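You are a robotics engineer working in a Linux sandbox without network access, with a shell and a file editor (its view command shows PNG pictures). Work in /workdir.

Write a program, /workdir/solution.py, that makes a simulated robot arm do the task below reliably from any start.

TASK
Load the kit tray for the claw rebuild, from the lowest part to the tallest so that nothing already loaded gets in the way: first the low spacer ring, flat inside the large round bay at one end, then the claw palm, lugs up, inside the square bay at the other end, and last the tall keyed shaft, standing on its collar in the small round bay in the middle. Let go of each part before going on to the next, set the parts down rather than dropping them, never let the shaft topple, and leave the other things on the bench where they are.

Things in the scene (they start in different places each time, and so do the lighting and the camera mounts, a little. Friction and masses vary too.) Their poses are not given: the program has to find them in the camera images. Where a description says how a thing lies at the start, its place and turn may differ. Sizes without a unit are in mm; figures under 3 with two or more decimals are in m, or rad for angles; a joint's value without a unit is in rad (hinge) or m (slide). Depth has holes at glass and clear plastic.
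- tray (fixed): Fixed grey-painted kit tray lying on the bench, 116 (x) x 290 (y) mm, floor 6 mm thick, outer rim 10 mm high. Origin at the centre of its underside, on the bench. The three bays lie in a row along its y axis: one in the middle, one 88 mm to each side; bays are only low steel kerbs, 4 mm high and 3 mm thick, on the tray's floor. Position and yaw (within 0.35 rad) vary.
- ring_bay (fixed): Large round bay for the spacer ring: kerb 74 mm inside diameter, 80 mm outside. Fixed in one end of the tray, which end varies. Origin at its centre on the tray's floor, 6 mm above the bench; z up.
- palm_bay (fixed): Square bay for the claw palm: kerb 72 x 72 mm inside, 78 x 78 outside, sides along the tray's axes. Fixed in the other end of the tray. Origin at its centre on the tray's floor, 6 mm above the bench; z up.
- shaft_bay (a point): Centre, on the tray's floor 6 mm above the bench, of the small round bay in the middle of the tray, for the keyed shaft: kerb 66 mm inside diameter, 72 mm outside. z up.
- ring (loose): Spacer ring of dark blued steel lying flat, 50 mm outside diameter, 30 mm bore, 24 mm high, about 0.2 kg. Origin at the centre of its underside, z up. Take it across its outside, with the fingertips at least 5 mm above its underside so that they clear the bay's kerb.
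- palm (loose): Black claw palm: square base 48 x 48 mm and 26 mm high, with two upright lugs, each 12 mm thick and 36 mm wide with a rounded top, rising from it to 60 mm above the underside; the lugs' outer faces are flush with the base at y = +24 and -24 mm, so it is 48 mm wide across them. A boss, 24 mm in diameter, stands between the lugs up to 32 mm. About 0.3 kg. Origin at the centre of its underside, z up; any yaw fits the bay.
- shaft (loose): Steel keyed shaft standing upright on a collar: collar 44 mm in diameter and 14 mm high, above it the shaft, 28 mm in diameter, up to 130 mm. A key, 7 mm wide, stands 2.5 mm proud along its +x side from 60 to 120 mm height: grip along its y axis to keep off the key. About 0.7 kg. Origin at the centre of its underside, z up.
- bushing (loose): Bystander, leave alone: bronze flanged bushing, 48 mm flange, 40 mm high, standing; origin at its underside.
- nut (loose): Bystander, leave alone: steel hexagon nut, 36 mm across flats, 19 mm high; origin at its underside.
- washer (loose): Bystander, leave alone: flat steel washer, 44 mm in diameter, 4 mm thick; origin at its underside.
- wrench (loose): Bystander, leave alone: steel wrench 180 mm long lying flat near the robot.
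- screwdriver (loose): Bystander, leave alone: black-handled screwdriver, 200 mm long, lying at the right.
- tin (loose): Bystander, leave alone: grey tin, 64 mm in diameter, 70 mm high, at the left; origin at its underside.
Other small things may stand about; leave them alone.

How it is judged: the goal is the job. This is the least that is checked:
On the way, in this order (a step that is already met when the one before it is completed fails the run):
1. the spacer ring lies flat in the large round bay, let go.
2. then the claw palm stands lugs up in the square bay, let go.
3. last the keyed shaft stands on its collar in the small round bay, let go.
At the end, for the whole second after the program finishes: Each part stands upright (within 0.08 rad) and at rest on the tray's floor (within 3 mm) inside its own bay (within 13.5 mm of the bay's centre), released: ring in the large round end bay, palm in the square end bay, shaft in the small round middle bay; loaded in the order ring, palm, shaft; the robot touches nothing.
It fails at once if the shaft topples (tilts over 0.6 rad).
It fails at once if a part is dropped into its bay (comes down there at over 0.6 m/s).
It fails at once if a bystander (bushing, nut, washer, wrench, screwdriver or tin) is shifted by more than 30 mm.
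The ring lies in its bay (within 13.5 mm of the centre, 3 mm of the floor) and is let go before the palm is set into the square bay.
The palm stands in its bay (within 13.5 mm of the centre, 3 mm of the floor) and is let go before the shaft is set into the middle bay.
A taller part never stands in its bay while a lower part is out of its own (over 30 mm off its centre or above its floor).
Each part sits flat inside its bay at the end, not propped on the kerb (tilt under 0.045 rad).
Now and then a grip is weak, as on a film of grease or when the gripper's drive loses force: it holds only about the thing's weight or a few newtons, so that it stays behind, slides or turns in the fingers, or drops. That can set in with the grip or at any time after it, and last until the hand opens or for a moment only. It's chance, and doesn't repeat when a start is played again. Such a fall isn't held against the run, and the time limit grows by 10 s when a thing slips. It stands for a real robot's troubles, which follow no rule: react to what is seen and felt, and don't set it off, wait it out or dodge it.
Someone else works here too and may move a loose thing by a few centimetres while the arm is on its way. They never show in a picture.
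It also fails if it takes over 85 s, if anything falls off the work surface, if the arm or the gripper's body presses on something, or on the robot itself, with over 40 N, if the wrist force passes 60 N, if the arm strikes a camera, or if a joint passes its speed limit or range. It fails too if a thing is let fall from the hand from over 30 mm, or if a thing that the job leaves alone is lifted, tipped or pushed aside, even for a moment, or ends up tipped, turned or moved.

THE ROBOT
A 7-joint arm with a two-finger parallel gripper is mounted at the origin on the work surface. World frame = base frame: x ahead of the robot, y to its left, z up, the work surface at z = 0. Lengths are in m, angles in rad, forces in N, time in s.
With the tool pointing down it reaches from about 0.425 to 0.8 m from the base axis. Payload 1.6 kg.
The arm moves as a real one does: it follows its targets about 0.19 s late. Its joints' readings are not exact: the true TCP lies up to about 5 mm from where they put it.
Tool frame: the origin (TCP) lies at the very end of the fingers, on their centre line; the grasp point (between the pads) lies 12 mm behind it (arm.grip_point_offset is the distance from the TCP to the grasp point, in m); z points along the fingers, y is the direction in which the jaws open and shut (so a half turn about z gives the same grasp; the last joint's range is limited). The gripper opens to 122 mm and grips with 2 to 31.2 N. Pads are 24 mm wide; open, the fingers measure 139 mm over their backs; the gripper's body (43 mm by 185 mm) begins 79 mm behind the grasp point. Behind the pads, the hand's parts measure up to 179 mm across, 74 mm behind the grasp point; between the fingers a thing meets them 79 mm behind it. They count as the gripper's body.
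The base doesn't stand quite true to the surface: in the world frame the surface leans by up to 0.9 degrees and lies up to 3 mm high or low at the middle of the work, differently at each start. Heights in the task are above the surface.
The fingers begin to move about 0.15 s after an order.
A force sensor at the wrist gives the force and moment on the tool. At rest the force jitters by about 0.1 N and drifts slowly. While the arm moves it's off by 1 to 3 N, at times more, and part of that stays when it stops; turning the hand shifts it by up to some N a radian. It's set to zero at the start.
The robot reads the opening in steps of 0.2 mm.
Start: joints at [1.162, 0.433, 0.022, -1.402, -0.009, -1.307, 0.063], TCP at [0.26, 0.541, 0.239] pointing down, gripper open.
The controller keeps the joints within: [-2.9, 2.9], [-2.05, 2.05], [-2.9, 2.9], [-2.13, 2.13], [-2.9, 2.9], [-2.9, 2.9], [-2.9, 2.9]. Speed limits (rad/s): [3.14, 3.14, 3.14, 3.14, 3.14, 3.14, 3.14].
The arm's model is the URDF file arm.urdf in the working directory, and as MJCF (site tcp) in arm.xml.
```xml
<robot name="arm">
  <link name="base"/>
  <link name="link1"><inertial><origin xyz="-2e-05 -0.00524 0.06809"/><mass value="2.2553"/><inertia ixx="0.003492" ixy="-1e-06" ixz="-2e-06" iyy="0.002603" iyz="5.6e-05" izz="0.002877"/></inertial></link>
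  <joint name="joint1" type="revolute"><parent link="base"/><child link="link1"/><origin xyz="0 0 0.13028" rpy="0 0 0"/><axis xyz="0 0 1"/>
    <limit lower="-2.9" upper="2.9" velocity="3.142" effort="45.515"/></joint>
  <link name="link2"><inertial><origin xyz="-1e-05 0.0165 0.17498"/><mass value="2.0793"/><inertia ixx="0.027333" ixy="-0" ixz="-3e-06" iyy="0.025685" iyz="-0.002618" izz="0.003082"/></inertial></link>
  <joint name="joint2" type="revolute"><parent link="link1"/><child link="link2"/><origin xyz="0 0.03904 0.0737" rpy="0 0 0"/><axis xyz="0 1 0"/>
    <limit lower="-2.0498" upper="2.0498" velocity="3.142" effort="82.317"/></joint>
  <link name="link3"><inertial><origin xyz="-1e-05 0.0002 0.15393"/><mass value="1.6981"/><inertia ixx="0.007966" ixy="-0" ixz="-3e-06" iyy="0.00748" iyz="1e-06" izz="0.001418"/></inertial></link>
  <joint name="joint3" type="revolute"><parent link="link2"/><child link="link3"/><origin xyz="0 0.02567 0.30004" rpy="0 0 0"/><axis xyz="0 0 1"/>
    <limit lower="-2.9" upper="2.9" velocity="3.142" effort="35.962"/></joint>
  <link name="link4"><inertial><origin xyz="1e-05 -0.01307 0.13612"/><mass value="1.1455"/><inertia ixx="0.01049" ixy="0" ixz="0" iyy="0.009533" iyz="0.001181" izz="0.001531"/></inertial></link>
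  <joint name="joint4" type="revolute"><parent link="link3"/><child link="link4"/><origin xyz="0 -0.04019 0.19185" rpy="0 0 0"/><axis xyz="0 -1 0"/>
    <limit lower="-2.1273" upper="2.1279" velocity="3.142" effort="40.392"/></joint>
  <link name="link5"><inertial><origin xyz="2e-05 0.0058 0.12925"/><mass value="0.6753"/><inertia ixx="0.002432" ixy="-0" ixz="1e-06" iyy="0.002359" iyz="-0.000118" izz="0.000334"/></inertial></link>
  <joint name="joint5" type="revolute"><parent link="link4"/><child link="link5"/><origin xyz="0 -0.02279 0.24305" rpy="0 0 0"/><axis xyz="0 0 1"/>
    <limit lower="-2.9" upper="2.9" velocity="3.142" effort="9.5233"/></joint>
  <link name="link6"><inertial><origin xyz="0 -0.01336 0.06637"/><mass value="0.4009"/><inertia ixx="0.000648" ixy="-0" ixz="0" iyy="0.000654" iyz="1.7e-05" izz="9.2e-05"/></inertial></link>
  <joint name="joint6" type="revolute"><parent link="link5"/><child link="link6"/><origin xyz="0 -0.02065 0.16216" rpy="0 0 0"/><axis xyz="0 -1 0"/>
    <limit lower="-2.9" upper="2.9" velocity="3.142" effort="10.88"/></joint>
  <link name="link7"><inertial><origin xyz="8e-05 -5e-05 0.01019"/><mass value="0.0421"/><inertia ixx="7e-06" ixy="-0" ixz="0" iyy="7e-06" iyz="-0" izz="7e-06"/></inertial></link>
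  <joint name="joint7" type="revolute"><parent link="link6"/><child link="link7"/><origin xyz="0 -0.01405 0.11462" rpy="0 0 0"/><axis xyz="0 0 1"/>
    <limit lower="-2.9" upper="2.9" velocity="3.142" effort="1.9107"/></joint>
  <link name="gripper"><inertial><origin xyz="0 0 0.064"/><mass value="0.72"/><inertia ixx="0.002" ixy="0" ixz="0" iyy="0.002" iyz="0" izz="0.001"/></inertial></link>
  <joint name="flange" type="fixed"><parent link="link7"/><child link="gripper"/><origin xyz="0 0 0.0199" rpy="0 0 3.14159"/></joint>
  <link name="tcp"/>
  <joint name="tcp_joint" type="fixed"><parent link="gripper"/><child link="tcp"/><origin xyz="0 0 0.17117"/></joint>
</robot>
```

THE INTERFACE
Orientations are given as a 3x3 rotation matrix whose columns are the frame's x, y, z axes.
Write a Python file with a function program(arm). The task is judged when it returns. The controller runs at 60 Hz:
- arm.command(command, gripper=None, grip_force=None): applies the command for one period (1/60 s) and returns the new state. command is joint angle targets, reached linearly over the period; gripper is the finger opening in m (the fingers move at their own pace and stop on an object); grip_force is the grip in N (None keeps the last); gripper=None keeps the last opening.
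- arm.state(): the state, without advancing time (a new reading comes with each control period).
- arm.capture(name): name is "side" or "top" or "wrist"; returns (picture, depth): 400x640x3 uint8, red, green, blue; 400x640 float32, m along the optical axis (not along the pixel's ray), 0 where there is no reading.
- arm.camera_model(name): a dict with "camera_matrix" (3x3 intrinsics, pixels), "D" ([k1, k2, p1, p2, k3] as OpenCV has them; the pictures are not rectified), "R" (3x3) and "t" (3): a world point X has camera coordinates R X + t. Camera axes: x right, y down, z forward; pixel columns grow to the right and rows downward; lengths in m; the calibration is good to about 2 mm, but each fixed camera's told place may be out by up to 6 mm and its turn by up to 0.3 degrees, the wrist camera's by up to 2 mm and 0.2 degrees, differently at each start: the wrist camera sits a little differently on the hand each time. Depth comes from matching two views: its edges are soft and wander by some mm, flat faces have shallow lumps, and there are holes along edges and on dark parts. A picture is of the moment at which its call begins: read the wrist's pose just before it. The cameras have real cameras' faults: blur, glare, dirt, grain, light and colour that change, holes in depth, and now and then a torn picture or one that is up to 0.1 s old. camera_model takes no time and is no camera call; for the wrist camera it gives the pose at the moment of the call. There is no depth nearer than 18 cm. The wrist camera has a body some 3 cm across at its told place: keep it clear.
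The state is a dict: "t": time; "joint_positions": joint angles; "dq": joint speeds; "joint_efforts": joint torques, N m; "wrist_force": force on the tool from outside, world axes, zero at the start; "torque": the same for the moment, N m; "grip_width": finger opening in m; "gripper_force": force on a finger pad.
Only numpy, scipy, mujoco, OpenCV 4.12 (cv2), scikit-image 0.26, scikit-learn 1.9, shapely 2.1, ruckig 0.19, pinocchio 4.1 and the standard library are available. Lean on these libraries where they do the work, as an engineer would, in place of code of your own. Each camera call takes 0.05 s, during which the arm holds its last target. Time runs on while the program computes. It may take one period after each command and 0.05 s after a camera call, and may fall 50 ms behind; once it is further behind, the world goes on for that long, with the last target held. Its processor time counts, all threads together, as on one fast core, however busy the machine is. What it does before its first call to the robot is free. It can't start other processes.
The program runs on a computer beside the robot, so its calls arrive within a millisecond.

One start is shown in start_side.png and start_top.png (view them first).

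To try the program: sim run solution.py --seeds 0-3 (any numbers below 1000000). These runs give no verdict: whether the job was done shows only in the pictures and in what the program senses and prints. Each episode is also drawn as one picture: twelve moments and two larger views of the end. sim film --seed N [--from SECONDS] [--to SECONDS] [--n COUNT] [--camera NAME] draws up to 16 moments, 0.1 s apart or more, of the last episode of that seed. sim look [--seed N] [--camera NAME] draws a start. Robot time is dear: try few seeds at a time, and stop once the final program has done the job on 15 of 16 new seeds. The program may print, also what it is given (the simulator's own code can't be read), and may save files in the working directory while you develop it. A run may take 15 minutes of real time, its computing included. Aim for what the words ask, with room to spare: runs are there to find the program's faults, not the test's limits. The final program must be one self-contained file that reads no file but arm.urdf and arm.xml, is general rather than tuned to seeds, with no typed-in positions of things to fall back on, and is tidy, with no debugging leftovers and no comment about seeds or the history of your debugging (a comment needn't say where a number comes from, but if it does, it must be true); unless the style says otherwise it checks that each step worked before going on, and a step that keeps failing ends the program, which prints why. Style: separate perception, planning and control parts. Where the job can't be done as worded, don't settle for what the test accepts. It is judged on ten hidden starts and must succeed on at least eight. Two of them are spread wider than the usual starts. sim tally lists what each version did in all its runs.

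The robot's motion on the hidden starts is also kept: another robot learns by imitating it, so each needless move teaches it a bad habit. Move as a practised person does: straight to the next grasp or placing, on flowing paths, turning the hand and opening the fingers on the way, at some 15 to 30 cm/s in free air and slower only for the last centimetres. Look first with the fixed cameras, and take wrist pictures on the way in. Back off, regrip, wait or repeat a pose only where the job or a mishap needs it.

View /workdir/start_side.png

View /workdir/start_top.png

```bash
cd /workdir; ls -la; cat arm.xml; sim --help; nproc
```

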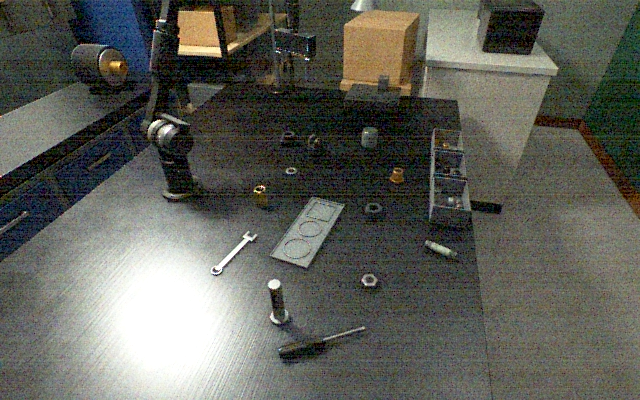

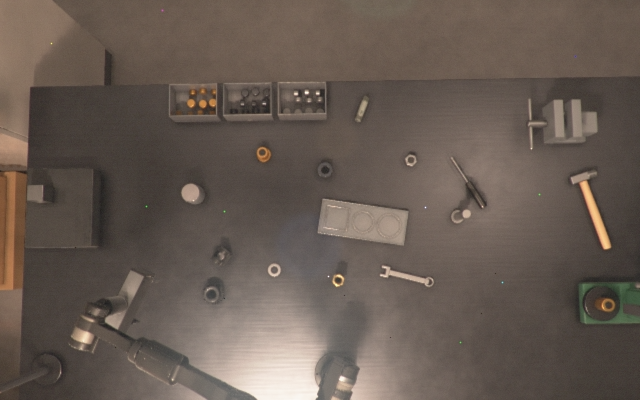

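```text
total 876
drwxr-xr-x  3 agent agent   4096 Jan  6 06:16 .
drwxr-xr-x 23 root  root    4096 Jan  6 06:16 ..
-rw-r--r--  1 agent agent   3451 Jan  1  1970 arm.urdf
-rw-r--r--  1 agent agent   2393 Jan  1  1970 arm.xml
drwxr-xr-x  2 agent agent   4096 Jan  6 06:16 pics
-rw-r--r--  1 agent agent 552247 Jan  1  1970 start_side.png
-rw-r--r--  1 agent agent 321231 Jan  1  1970 start_top.png
<mujoco model="arm">
  <compiler angle="radian" eulerseq="XYZ"/>
  <worldbody>
    <body name="link1" pos="0 0 0.13028" euler="0 0 0">
      <joint name="joint1" axis="0 0 1" range="-2.9 2.9" armature="0.234"/>
      <inertial pos="-2e-05 -0.00524 0.06809" mass="2.2553" fullinertia="0.003492 0.002603 0.002877 -1e-06 -2e-06 5.6e-05"/>
      <body name="link2" pos="0 0.03904 0.0737" euler="0 0 0">
        <joint name="joint2" axis="0 1 0" range="-2.0498 2.0498" armature="0.406"/>
        <inertial pos="-1e-05 0.0165 0.17498" mass="2.0793" fullinertia="0.027333 0.025685 0.003082 -0 -3e-06 -0.002618"/>
        <body name="link3" pos="0 0.02567 0.30004" euler="0 0 0">
          <joint name="joint3" axis="0 0 1" range="-2.9 2.9" armature="0.0949"/>
          <inertial pos="-1e-05 0.0002 0.15393" mass="1.6981" fullinertia="0.007966 0.00748 0.001418 -0 -3e-06 1e-06"/>
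          <body name="link4" pos="0 -0.04019 0.19185" euler="0 0 0">
            <joint name="joint4" axis="0 -1 0" range="-2.1273 2.1279" armature="0.101"/>
            <inertial pos="1e-05 -0.01307 0.13612" mass="1.1455" fullinertia="0.01049 0.009533 0.001531 0 0 0.001181"/>
            <body name="link5" pos="0 -0.02279 0.24305" euler="0 0 0">
              <joint name="joint5" axis="0 0 1" range="-2.9 2.9" armature="0.0191"/>
              <inertial pos="2e-05 0.0058 0.12925" mass="0.6753" fullinertia="0.002432 0.002359 0.000334 -0 1e-06 -0.000118"/>
              <body name="link6" pos="0 -0.02065 0.16216" euler="0 0 0">
                <joint name="joint6" axis="0 -1 0" range="-2.9 2.9" armature="0.0193"/>
                <inertial pos="0 -0.01336 0.06637" mass="0.4009" fullinertia="0.000648 0.000654 9.2e-05 -0 0 1.7e-05"/>
                <body name="link7" pos="0 -0.01405 0.11462" euler="0 0 0">
                  <joint name="joint7" axis="0 0 1" range="-2.9 2.9" armature="0.00217"/>
                  <inertial pos="8e-05 -5e-05 0.01019" mass="0.0421" fullinertia="7e-06 7e-06 7e-06 -0 0 -0"/>
                  <body name="gripper" pos="0 0 0.0199" euler="0 0 3.14159">
                    <inertial pos="0 0 0.064" mass="0.72" diaginertia="0.002 0.002 0.001"/>
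                    <site name="tcp" pos="0 0 0.17117"/>
                  </body>
                </body>
              </body>
            </body>
          </body>
        </body>
      </body>
    </body>
  </worldbody>
</mujoco>usage: sim [-h] {run,look,film,tally} ...

positional arguments:
  {run,look,film,tally}

options:
  -h, --help            show this help message and exit
4
```

```bash
cd /workdir; for c in run look film tally; do sim $c --help; done; ls pics; python3 -c "import numpy, cv2, matplotlib; print('ok')"; which python3; mkdir -p d
cat > grab.py <<'E'
import numpy as np, pickle, time
def program(arm):
    out={}
    out['state']=arm.state()
    for n in ['top','side','wrist']:
        out[n]=[arm.capture(n) for _ in range(3)]
        out[n+'_m']=arm.camera_model(n)
        print(n,out[n+'_m'])
    print(arm.state(), arm.grip_point_offset, [a for a in dir(arm) if a[0]!='_'])
    pickle.dump(out,open('d/g_%d.pkl'%(time.time()*1000),'wb'))
E
time sim run grab.py --seeds 0-3; ls d pics
```

```text
usage: sim run [-h] [--seeds SEEDS] [--film] program

positional arguments:
  program

options:
  -h, --help     show this help message and exit
  --seeds SEEDS
  --film
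usage: sim look [-h] [--seed SEED] [--camera CAMERA]

options:
  -h, --help       show this help message and exit
  --seed SEED
  --camera CAMERA
usage: sim film [-h] [--seed SEED] [--from START] [--to STOP] [--n N]
                [--camera CAMERA]

options:
  -h, --help       show this help message and exit
  --seed SEED
  --from START
  --to STOP
  --n N
  --camera CAMERA
usage: sim tally [-h] [program]

positional arguments:
  program

options:
  -h, --help  show this help message and exit
/bin/python3
seed 0: ran (1.75 s)
  peaks (forces smoothed over 0.04 s; joint_speed as a share of its limit): {'wrist_N': 1.32, 'joint_speed': 0.01}
  printed:
    top {'camera_matrix': array([[507.11111111,   0.        , 324.72222222],
           [  0.        , 507.11111111, 212.83333333],
           [  0.        ,   0.        ,   1.        ]]), 'D': array([-0.0007,  0.    ,  0.    ,  0.    ,  0.    ]), 'R': array([[-0.00734928, -0.99994516, -0.00746051],
           [-0.99576856,  0.00800162, -0.09154757],
           [ 0.09160224,  0.00675613, -0.99577276]]), 't': array([0.00810128, 0.52332978, 1.65823566])}
    side {'camera_matrix': array([[359.5       ,   0.        , 327.53888889],
           [  0.        , 359.11111111, 200.        ],
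           [  0.        ,   0.        ,   1.        ]]), 'D': array([-5.457e-02,  6.415e-02,  2.800e-04, -1.000e-05, -2.073e-02]), 'R': array([[ 0.97298963,  0.23065115,  0.00955125],
           [ 0.14161201, -0.563685  , -0.81375995],
           [-0.18231077,  0.79313257, -0.58112263]]), 't': array([-0.51049291, -0.03692385,  1.25210643])}
    wrist {'camera_matrix': array([[393.31,   0.  , 320.57],
           [  0.  , 392.83, 199.16],
           [  0.  ,   0.  ,   1.  ]]), 'D': array([-0.05323,  0.06513, -0.00015,  0.00017, -0.02285]), 'R': array([[ 0.90283433, -0.42995331, -0.00550696],
           [-0.40745098, -0.85953456,  0.30851909],
           [-0.13738223, -0.27629781, -0.95120221]]), 't': array([0.00709028, 0.53265991, 0.5751415 ])}
    {'t': 0.45, 'joint_positions': array([ 1.16550304,  0.44229709,  0.02599476, -1.40255742, -0.00585335,
           -1.30361624,  0.06350978]), 'dq': array([ 0.00164206, -0.00411974,  0.00047075,  0.0020642 ,  0.00280034,
            0.00183659,  0.00019525]), 'joint_efforts': array([-2.42923226e-01, -1.74706411e+01, -9.93367431e-01,  9.99894016e+00,
           -3.96117083e-01,  9.56978295e-03,  5.94190681e-03]), 'wrist_force': array([ 0.31096643, -0.05558399,  0.53486212]), 'torque': array([ 0.00328188, -0.02245907,  0.00383618]), 'gripper_force': 0.0, 'grip_width': 0.121828} 0.0115 ['PlanningError', 'camera_model', 'capture', 'command', 'grip_point_offset', 'state']
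seed 1: ran (1.75 s)
  peaks (forces smoothed over 0.04 s; joint_speed as a share of its limit): {'wrist_N': 1.06, 'joint_speed': 0.01}
  printed:
    top {'camera_matrix': array([[507.11111111,   0.        , 324.72222222],
           [  0.        , 507.11111111, 212.83333333],
           [  0.        ,   0.        ,   1.        ]]), 'D': array([-0.0007,  0.    ,  0.    ,  0.    ,  0.    ]), 'R': array([[-0.02015325, -0.99979244, -0.00298829],
           [-0.99611043,  0.02033528, -0.08573499],
           [ 0.08577796,  0.00124883, -0.9963135 ]]), 't': array([0.03152764, 0.51826486, 1.6811021 ])}
    side {'camera_matrix': array([[359.5       ,   0.        , 327.53888889],
           [  0.        , 359.11111111, 200.        ],
           [  0.        ,   0.        ,   1.        ]]), 'D': array([-5.457e-02,  6.415e-02,  2.800e-04, -1.000e-05, -2.073e-02]), 'R': array([[ 0.97710665,  0.20978306, -0.03540694],
           [ 0.09756687, -0.58974313, -0.80167558],
           [-0.18905896,  0.779868  , -0.59670982]]), 't': array([-0.5125255 , -0.01130818,  1.25173181])}
    wrist {'camera_matrix': array([[393.31,   0.  , 320.57],
           [  0.  , 392.83, 199.16],
           [  0.  ,   0.  ,   1.  ]]), 'D': array([-0.05323,  0.06513, -0.00015,  0.00017, -0.02285]), 'R': array([[ 0.90278566, -0.43005732, -0.00536186],
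           [-0.4075815 , -0.85945124,  0.30857882],
           [-0.13731484, -0.27639514, -0.95118366]]), 't': array([0.0075807 , 0.53254017, 0.57528841])}
    {'t': 0.45, 'joint_positions': array([ 1.16641048,  0.4421747 ,  0.02587651, -1.4024079 , -0.00593311,
           -1.30395721,  0.06444545]), 'dq': array([ 0.01329628, -0.00303932, -0.0012939 ,  0.00261372,  0.01080231,
            0.00240606, -0.01308029]), 'joint_efforts': array([-4.19418929e-01, -1.72350922e+01, -9.66519236e-01,  1.03630518e+01,
           -3.97246150e-01,  6.98528192e-03,  5.08566294e-03]), 'wrist_force': array([0.06475426, 0.25541029, 0.51844975]), 'torque': array([-0.00480835, -0.02710662, -0.00018306]), 'gripper_force': 0.0, 'grip_width': 0.121828} 0.0115 ['PlanningError', 'camera_model', 'capture', 'command', 'grip_point_offset', 'state']
seed 2: ran (1.75 s)
  peaks (forces smoothed over 0.04 s; joint_speed as a share of its limit): {'wrist_N': 2.34, 'joint_speed': 0.02}
  printed:
    top {'camera_matrix': array([[507.11111111,   0.        , 324.72222222],
           [  0.        , 507.11111111, 212.83333333],
           [  0.        ,   0.        ,   1.        ]]), 'D': array([-0.0007,  0.    ,  0.    ,  0.    ,  0.    ]), 'R': array([[ 0.01455778, -0.99986236,  0.00795837],
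           [-0.99497321, -0.01527434, -0.09896968],
           [ 0.09907762, -0.00647758, -0.99505862]]), 't': array([-0.002425  ,  0.52709696,  1.67819013])}
    side {'camera_matrix': array([[359.5       ,   0.        , 327.53888889],
           [  0.        , 359.11111111, 200.        ],
           [  0.        ,   0.        ,   1.        ]]), 'D': array([-5.457e-02,  6.415e-02,  2.800e-04, -1.000e-05, -2.073e-02]), 'R': array([[ 0.97435449,  0.22437893,  0.01695331],
           [ 0.15079013, -0.59515938, -0.78933367],
           [-0.16701992,  0.7716472 , -0.61373035]]), 't': array([-0.52041943, -0.05312079,  1.25036544])}
    wrist {'camera_matrix': array([[393.31,   0.  , 320.57],
           [  0.  , 392.83, 199.16],
           [  0.  ,   0.  ,   1.  ]]), 'D': array([-0.05323,  0.06513, -0.00015,  0.00017, -0.02285]), 'R': array([[ 0.90106106, -0.43363284, -0.00717835],
           [-0.40931793, -0.85577396,  0.31640128],
           [-0.14334503, -0.28215864, -0.94859828]]), 't': array([0.00859057, 0.52722402, 0.57506598])}
    {'t': 0.45, 'joint_positions': array([ 1.16252467,  0.4427506 ,  0.02594315, -1.41029176, -0.00354866,
           -1.30358636,  0.06396101]), 'dq': array([ 0.00352354, -0.01124055,  0.00041368,  0.00827999,  0.00304652,
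           -0.00105346, -0.00099225]), 'joint_efforts': array([-4.35175923e-03, -1.75239233e+01, -1.06694010e+00,  7.85827653e+00,
           -3.62429652e-01, -1.44996795e-02,  2.35537774e-02]), 'wrist_force': array([ 0.37761367, -0.07937153,  0.1428508 ]), 'torque': array([ 0.00253358, -0.00985768,  0.00628053]), 'gripper_force': 0.0, 'grip_width': 0.121828} 0.0115 ['PlanningError', 'camera_model', 'capture', 'command', 'grip_point_offset', 'state']
seed 3: ran (1.75 s)
  peaks (forces smoothed over 0.04 s; joint_speed as a share of its limit): {'wrist_N': 0.33, 'joint_speed': 0.0}
  printed:
    top {'camera_matrix': array([[507.11111111,   0.        , 324.72222222],
           [  0.        , 507.11111111, 212.83333333],
           [  0.        ,   0.        ,   1.        ]]), 'D': array([-0.0007,  0.    ,  0.    ,  0.    ,  0.    ]), 'R': array([[ 0.02346464, -0.99969154, -0.00813826],
           [-0.99572122, -0.0226421 , -0.08959123],
           [ 0.08937932,  0.01020566, -0.99594537]]), 't': array([0.01596344, 0.50291401, 1.68089692])}
    side {'camera_matrix': array([[359.5       ,   0.        , 327.53888889],
           [  0.        , 359.11111111, 200.        ],
           [  0.        ,   0.        ,   1.        ]]), 'D': array([-5.457e-02,  6.415e-02,  2.800e-04, -1.000e-05, -2.073e-02]), 'R': array([[ 0.97327924,  0.22851556,  0.02254239],
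           [ 0.1537154 , -0.57545609, -0.80325704],
           [-0.17058457,  0.78525851, -0.59520583]]), 't': array([-0.49757991, -0.04166849,  1.22148052])}
    wrist {'camera_matrix': array([[393.31,   0.  , 320.57],
           [  0.  , 392.83, 199.16],
           [  0.  ,   0.  ,   1.  ]]), 'D': array([-0.05323,  0.06513, -0.00015,  0.00017, -0.02285]), 'R': array([[ 0.90040878, -0.43497439, -0.00783002],
           [-0.41297185, -0.86024615,  0.29904986],
           [-0.13681477, -0.26603354, -0.95420536]]), 't': array([0.00726248, 0.53487192, 0.57569925])}
    {'t': 0.45, 'joint_positions': array([ 1.15839086,  0.43295997,  0.02579555, -1.40182481, -0.00377163,
           -1.30363093,  0.06129856]), 'dq': array([ 0.0011907 , -0.00150791, -0.00187008, -0.00239233,  0.00164885,
           -0.00171202, -0.00010482]), 'joint_efforts': array([ 9.46087904e-02, -2.60001788e+01, -9.58650997e-01,  1.07154657e+01,
           -3.52333095e-01, -1.94120208e-02, -6.22537256e-03]), 'wrist_force': array([-0.53533912,  0.19081619, -0.22674354]), 'torque': array([0.01300911, 0.02250539, 0.00544459]), 'gripper_force': 0.0, 'grip_width': 0.121828} 0.0115 ['PlanningError', 'camera_model', 'capture', 'command', 'grip_point_offset', 'state']
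4 run
d:
g_1799216249529.pkl
g_1799216249716.pkl
g_1799216250070.pkl
g_1799216250184.pkl

pics:
Traceback (most recent call last):
  File "<string>", line 1, in <module>
    import numpy, cv2, matplotlib; print('ok')
    ^^^^^^^^^^^^^^^^^^^^^^^^^^^^^
ModuleNotFoundError: No module named 'matplotlib'

real	0m18.426s
user	0m0.054s
sys	0m0.025s
```

```bash
cd /workdir; cat > view.py <<'E'
import numpy as np, pickle, glob, cv2
fs=sorted(glob.glob('d/g_*'))
def hm(depth,m):
    K=m['camera_matrix'];v,u=np.mgrid[:400,:640]
    p=cv2.undistortPoints(np.stack([u,v],-1).reshape(-1,1,2).astype(np.float32),K,m['D']).reshape(400,640,2)
    X=np.dstack([p*depth[...,None],depth]);return (X-m['t'])@m['R']
for i,f in enumerate(fs):
    o=pickle.load(open(f,'rb'));rows=[]
    for n in ['top','side','wrist']:
        im,d=o[n][0];W=hm(d,o[n+'_m'])
        c=cv2.applyColorMap(np.clip((W[...,2]+.02)/.1*255,0,255).astype(np.uint8),cv2.COLORMAP_TURBO);c[d==0]=0
        rows.append(np.hstack([im[...,::-1],c]))
    cv2.imwrite(f'd/v{i}.png',np.vstack(rows))
E
python3 view.py; ls pics
```

View /workdir/d/v0.png

View /workdir/d/v2.png

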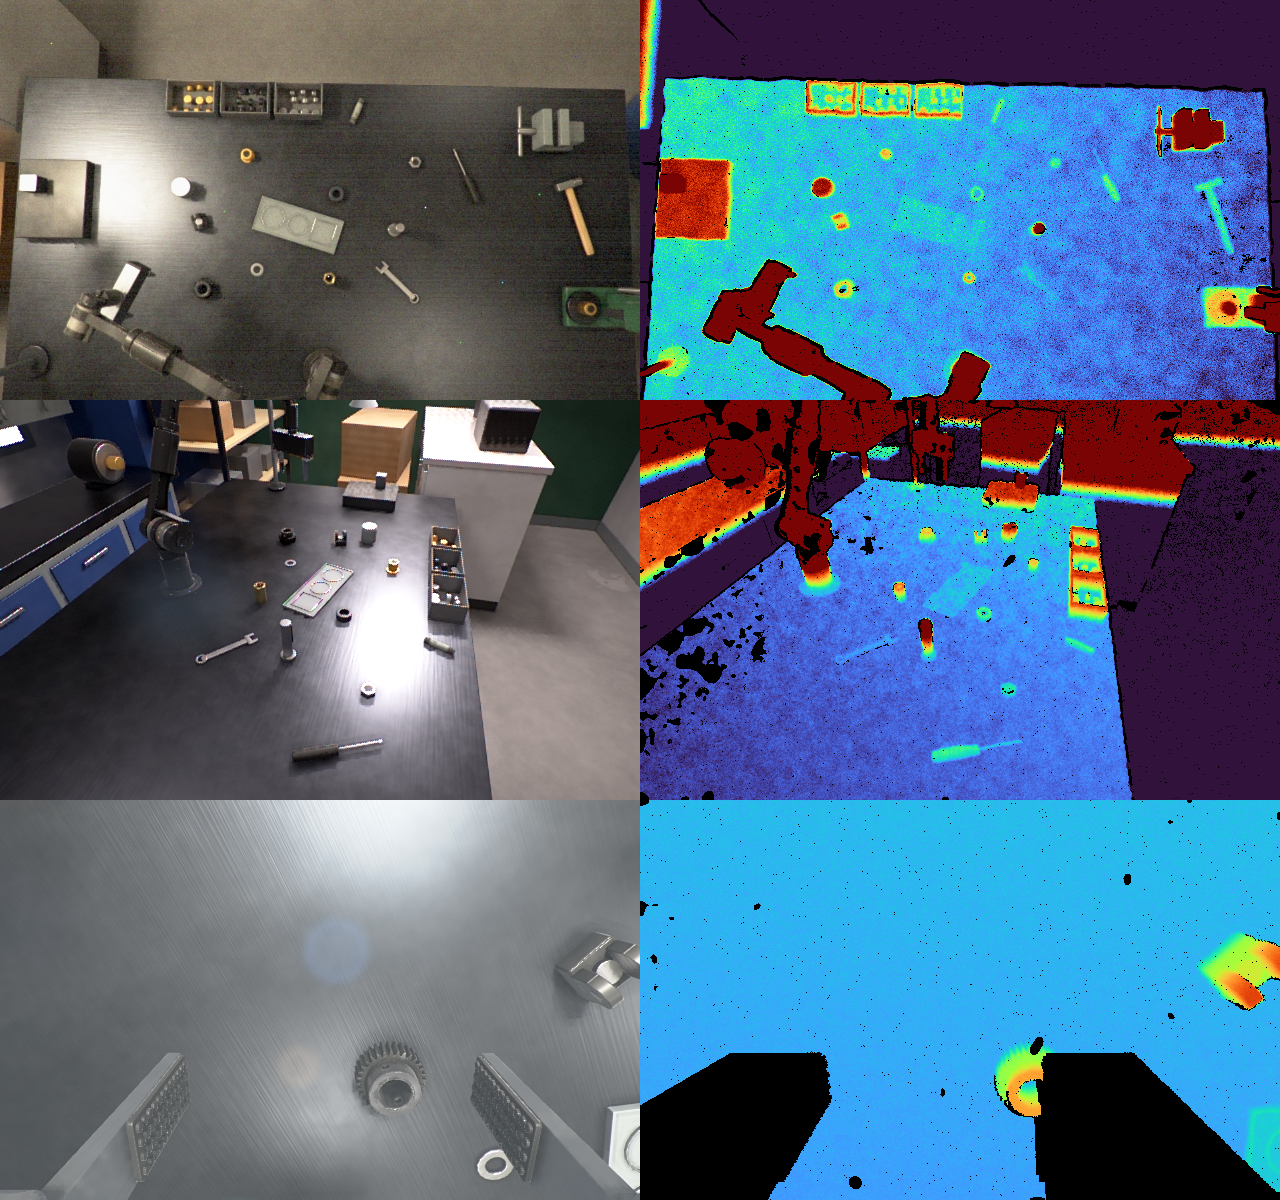

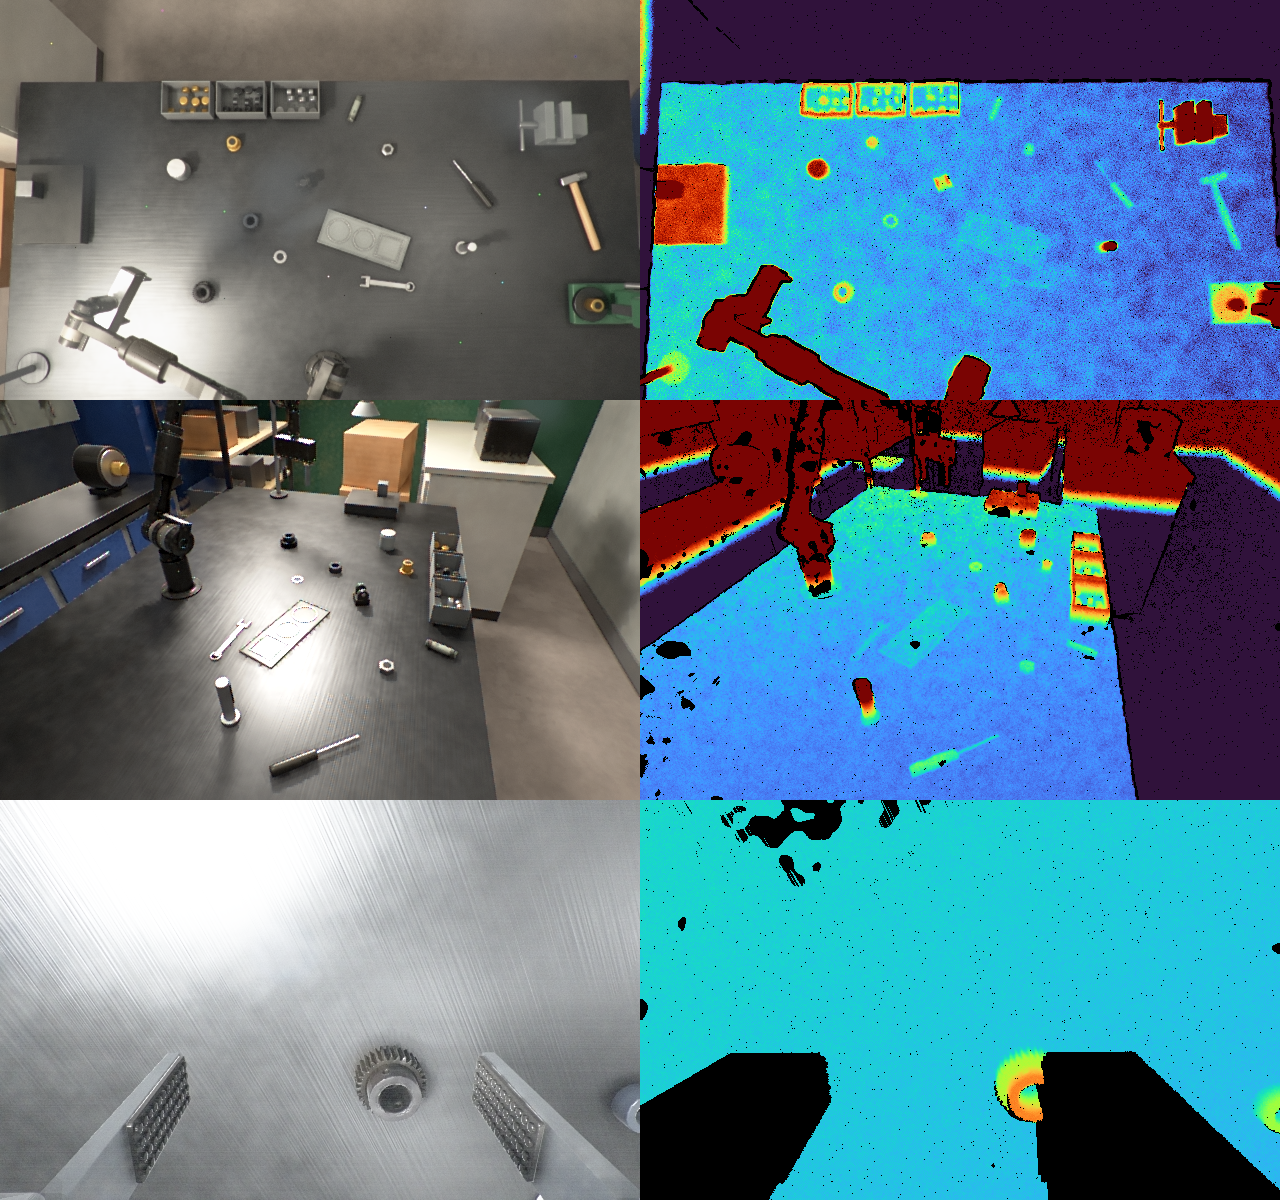

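```bash
cd /workdir; cat > a.py <<'E'
import numpy as np, pickle, glob, cv2, mujoco
from view import hm
np.set_printoptions(precision=4,suppress=True)
m=mujoco.MjModel.from_xml_path('arm.xml');d=mujoco.MjData(m)
rows=[]
for f in sorted(glob.glob('d/g_*')):
    o=pickle.load(open(f,'rb'))
    d.qpos[:]=o['state']['joint_positions'];mujoco.mj_kinematics(m,d)
    p=d.site_xpos[0];R=d.site_xmat[0].reshape(3,3);c=o['wrist_m']
    print(p,R.round(3).tolist(),'\ncam',R.T@(-c['R'].T@c['t']-p),(R.T@c['R'].T).round(3).tolist())
    for n in ['top','side','wrist']:
        W=[hm(x[1],o[n+'_m']) for x in o[n]];ok=np.all([x[1]>0 for x in o[n]],0)&(abs(W[0][...,2])<.03)&(W[0][...,0]>.1)&(W[0][...,0]<.85)&(abs(W[0][...,1])<.6)
        P=W[0][ok];A=np.c_[P[:,:2]-[.55,0],np.ones(len(P))];k=np.ones(len(P),bool)
        for _ in range(5):
            co=np.linalg.lstsq(A[k],P[k,2],rcond=None)[0];r=P[:,2]-A@co;k=abs(r)<2.5*r[k].std()
        print(n,co,'sd',r[k].std(),'frame diff',(W[0][ok][k,2]-W[1][ok][k,2]).std()/1.414, -o[n+'_m']['R'].T@o[n+'_m']['t'])
        if n=='top':
            z=np.mean([w[...,2] for w in W],0)-((W[0][...,0]-.55)*co[0]+W[0][...,1]*co[1]+co[2])
            cc=cv2.applyColorMap(np.clip((z+.01)/.08*255,0,255).astype(np.uint8),cv2.COLORMAP_TURBO)
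            im=np.mean([x[0] for x in o[n]],0).astype(np.uint8)[...,::-1]
            rows.append(cv2.resize(np.hstack([im[130:310,160:500],cc[130:310,160:500]]),None,fx=2.5,fy=2.5,interpolation=cv2.INTER_CUBIC))
cv2.imwrite('d/a.png',np.vstack(rows))
E
python3 a.py
```

View /workdir/d/a.png

```text
[0.2562 0.5401 0.2287] [[0.433, 0.901, -0.013], [0.901, -0.434, -0.011], [-0.016, -0.007, -1.0]] 
cam [ 0.082  -0.0035 -0.1513] [[-0.0, -0.954, -0.301], [1.0, 0.0, -0.0], [0.0, -0.301, 0.954]]
top [0.0053 0.0107 0.0016] sd 0.004502610424408037 frame diff 0.004235365476304851 [0.3582 0.0165 1.7221]
side [ 0.0072  0.0126 -0.0026] sd 0.001961260052725886 frame diff 0.0018800496712411108 [ 0.7239 -0.8797  0.7343]
wrist [0.0059 0.0088 0.0009] sd 0.0007693584517146667 frame diff 0.0008258357175421201 [0.2905 0.6172 0.3788]
[0.2558 0.5437 0.2322] [[0.43, 0.903, -0.008], [0.903, -0.43, -0.005], [-0.008, -0.005, -1.0]] 
cam [ 0.082  -0.0034 -0.1513] [[-0.0, -0.954, -0.301], [1.0, -0.0, -0.0], [0.0, -0.301, 0.954]]
top [-0.0142  0.0043 -0.0028] sd 0.004501329763214121 frame diff 0.00423541982938399 [0.3727 0.0189 1.7194]
side [-0.015  -0.0013 -0.005 ] sd 0.0019592235722744123 frame diff 0.0018294147826470682 [ 0.7385 -0.8753  0.7197]
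wrist [-0.0112 -0.0024  0.0012] sd 0.0007688374034929326 frame diff 0.0007968548970208592 [0.2892 0.62   0.3829]
[0.2561 0.5437 0.2322] [[0.429, 0.903, -0.008], [0.903, -0.43, -0.005], [-0.008, -0.005, -1.0]] 
cam [ 0.082  -0.0032 -0.1512] [[-0.0, -0.954, -0.301], [1.0, -0.0, -0.0], [0.0, -0.301, 0.954]]
top [-0.0017  0.0098  0.0004] sd 0.004428408836431115 frame diff 0.004149123566899289 [ 0.3693 -0.0073  1.6992]
side [-0.0054  0.0109  0.0021] sd 0.001894490412960243 frame diff 0.001789379183607365 [ 0.7302 -0.8962  0.7025]
wrist [-0.0013  0.0081  0.0033] sd 0.0007649697457986892 frame diff 0.0007931236369193833 [0.2896 0.6198 0.3828]
[0.2598 0.5419 0.238 ] [[0.435, 0.9, -0.005], [0.901, -0.435, 0.005], [0.002, -0.007, -1.0]] 
cam [ 0.082  -0.0035 -0.1512] [[-0.0, -0.953, -0.301], [1.0, 0.0, -0.001], [0.001, -0.301, 0.953]]
top [0.014  0.0007 0.0006] sd 0.004517394375051262 frame diff 0.004219296395401322 [0.3502 0.0102 1.7193]
side [ 0.0151 -0.0003 -0.0086] sd 0.0018748704877438872 frame diff 0.0017898285626590967 [ 0.6991 -0.8695  0.7048]
wrist [ 0.0149  0.0033 -0.0006] sd 0.0007899727749214735 frame diff 0.0008094786108200198 [0.2931 0.6164 0.3894]
```

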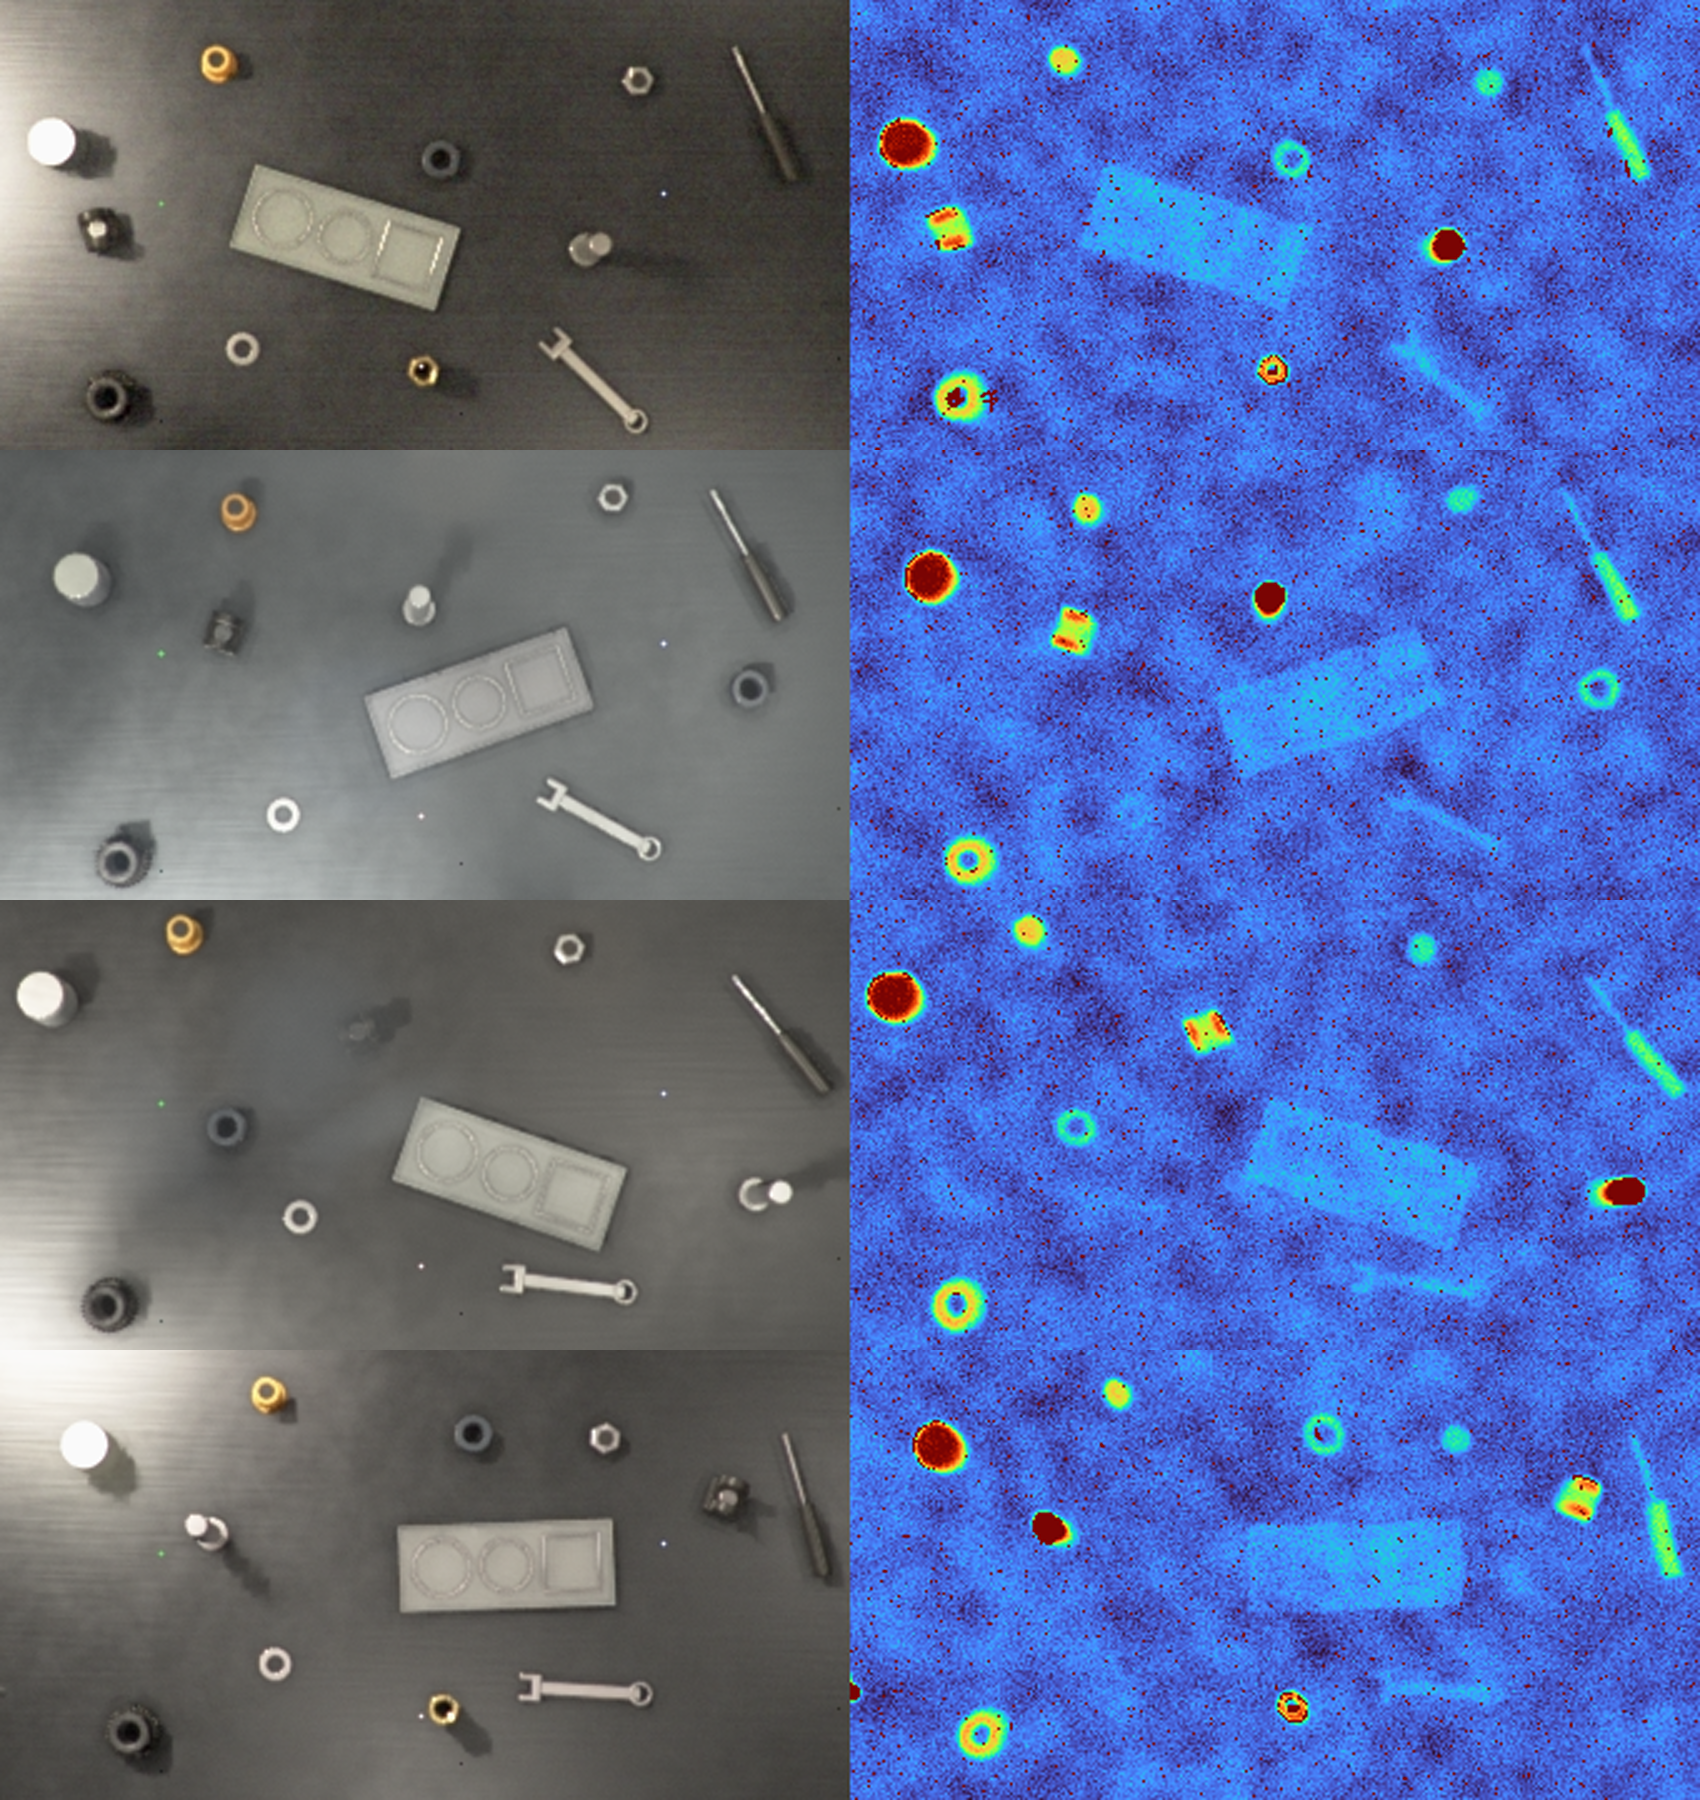

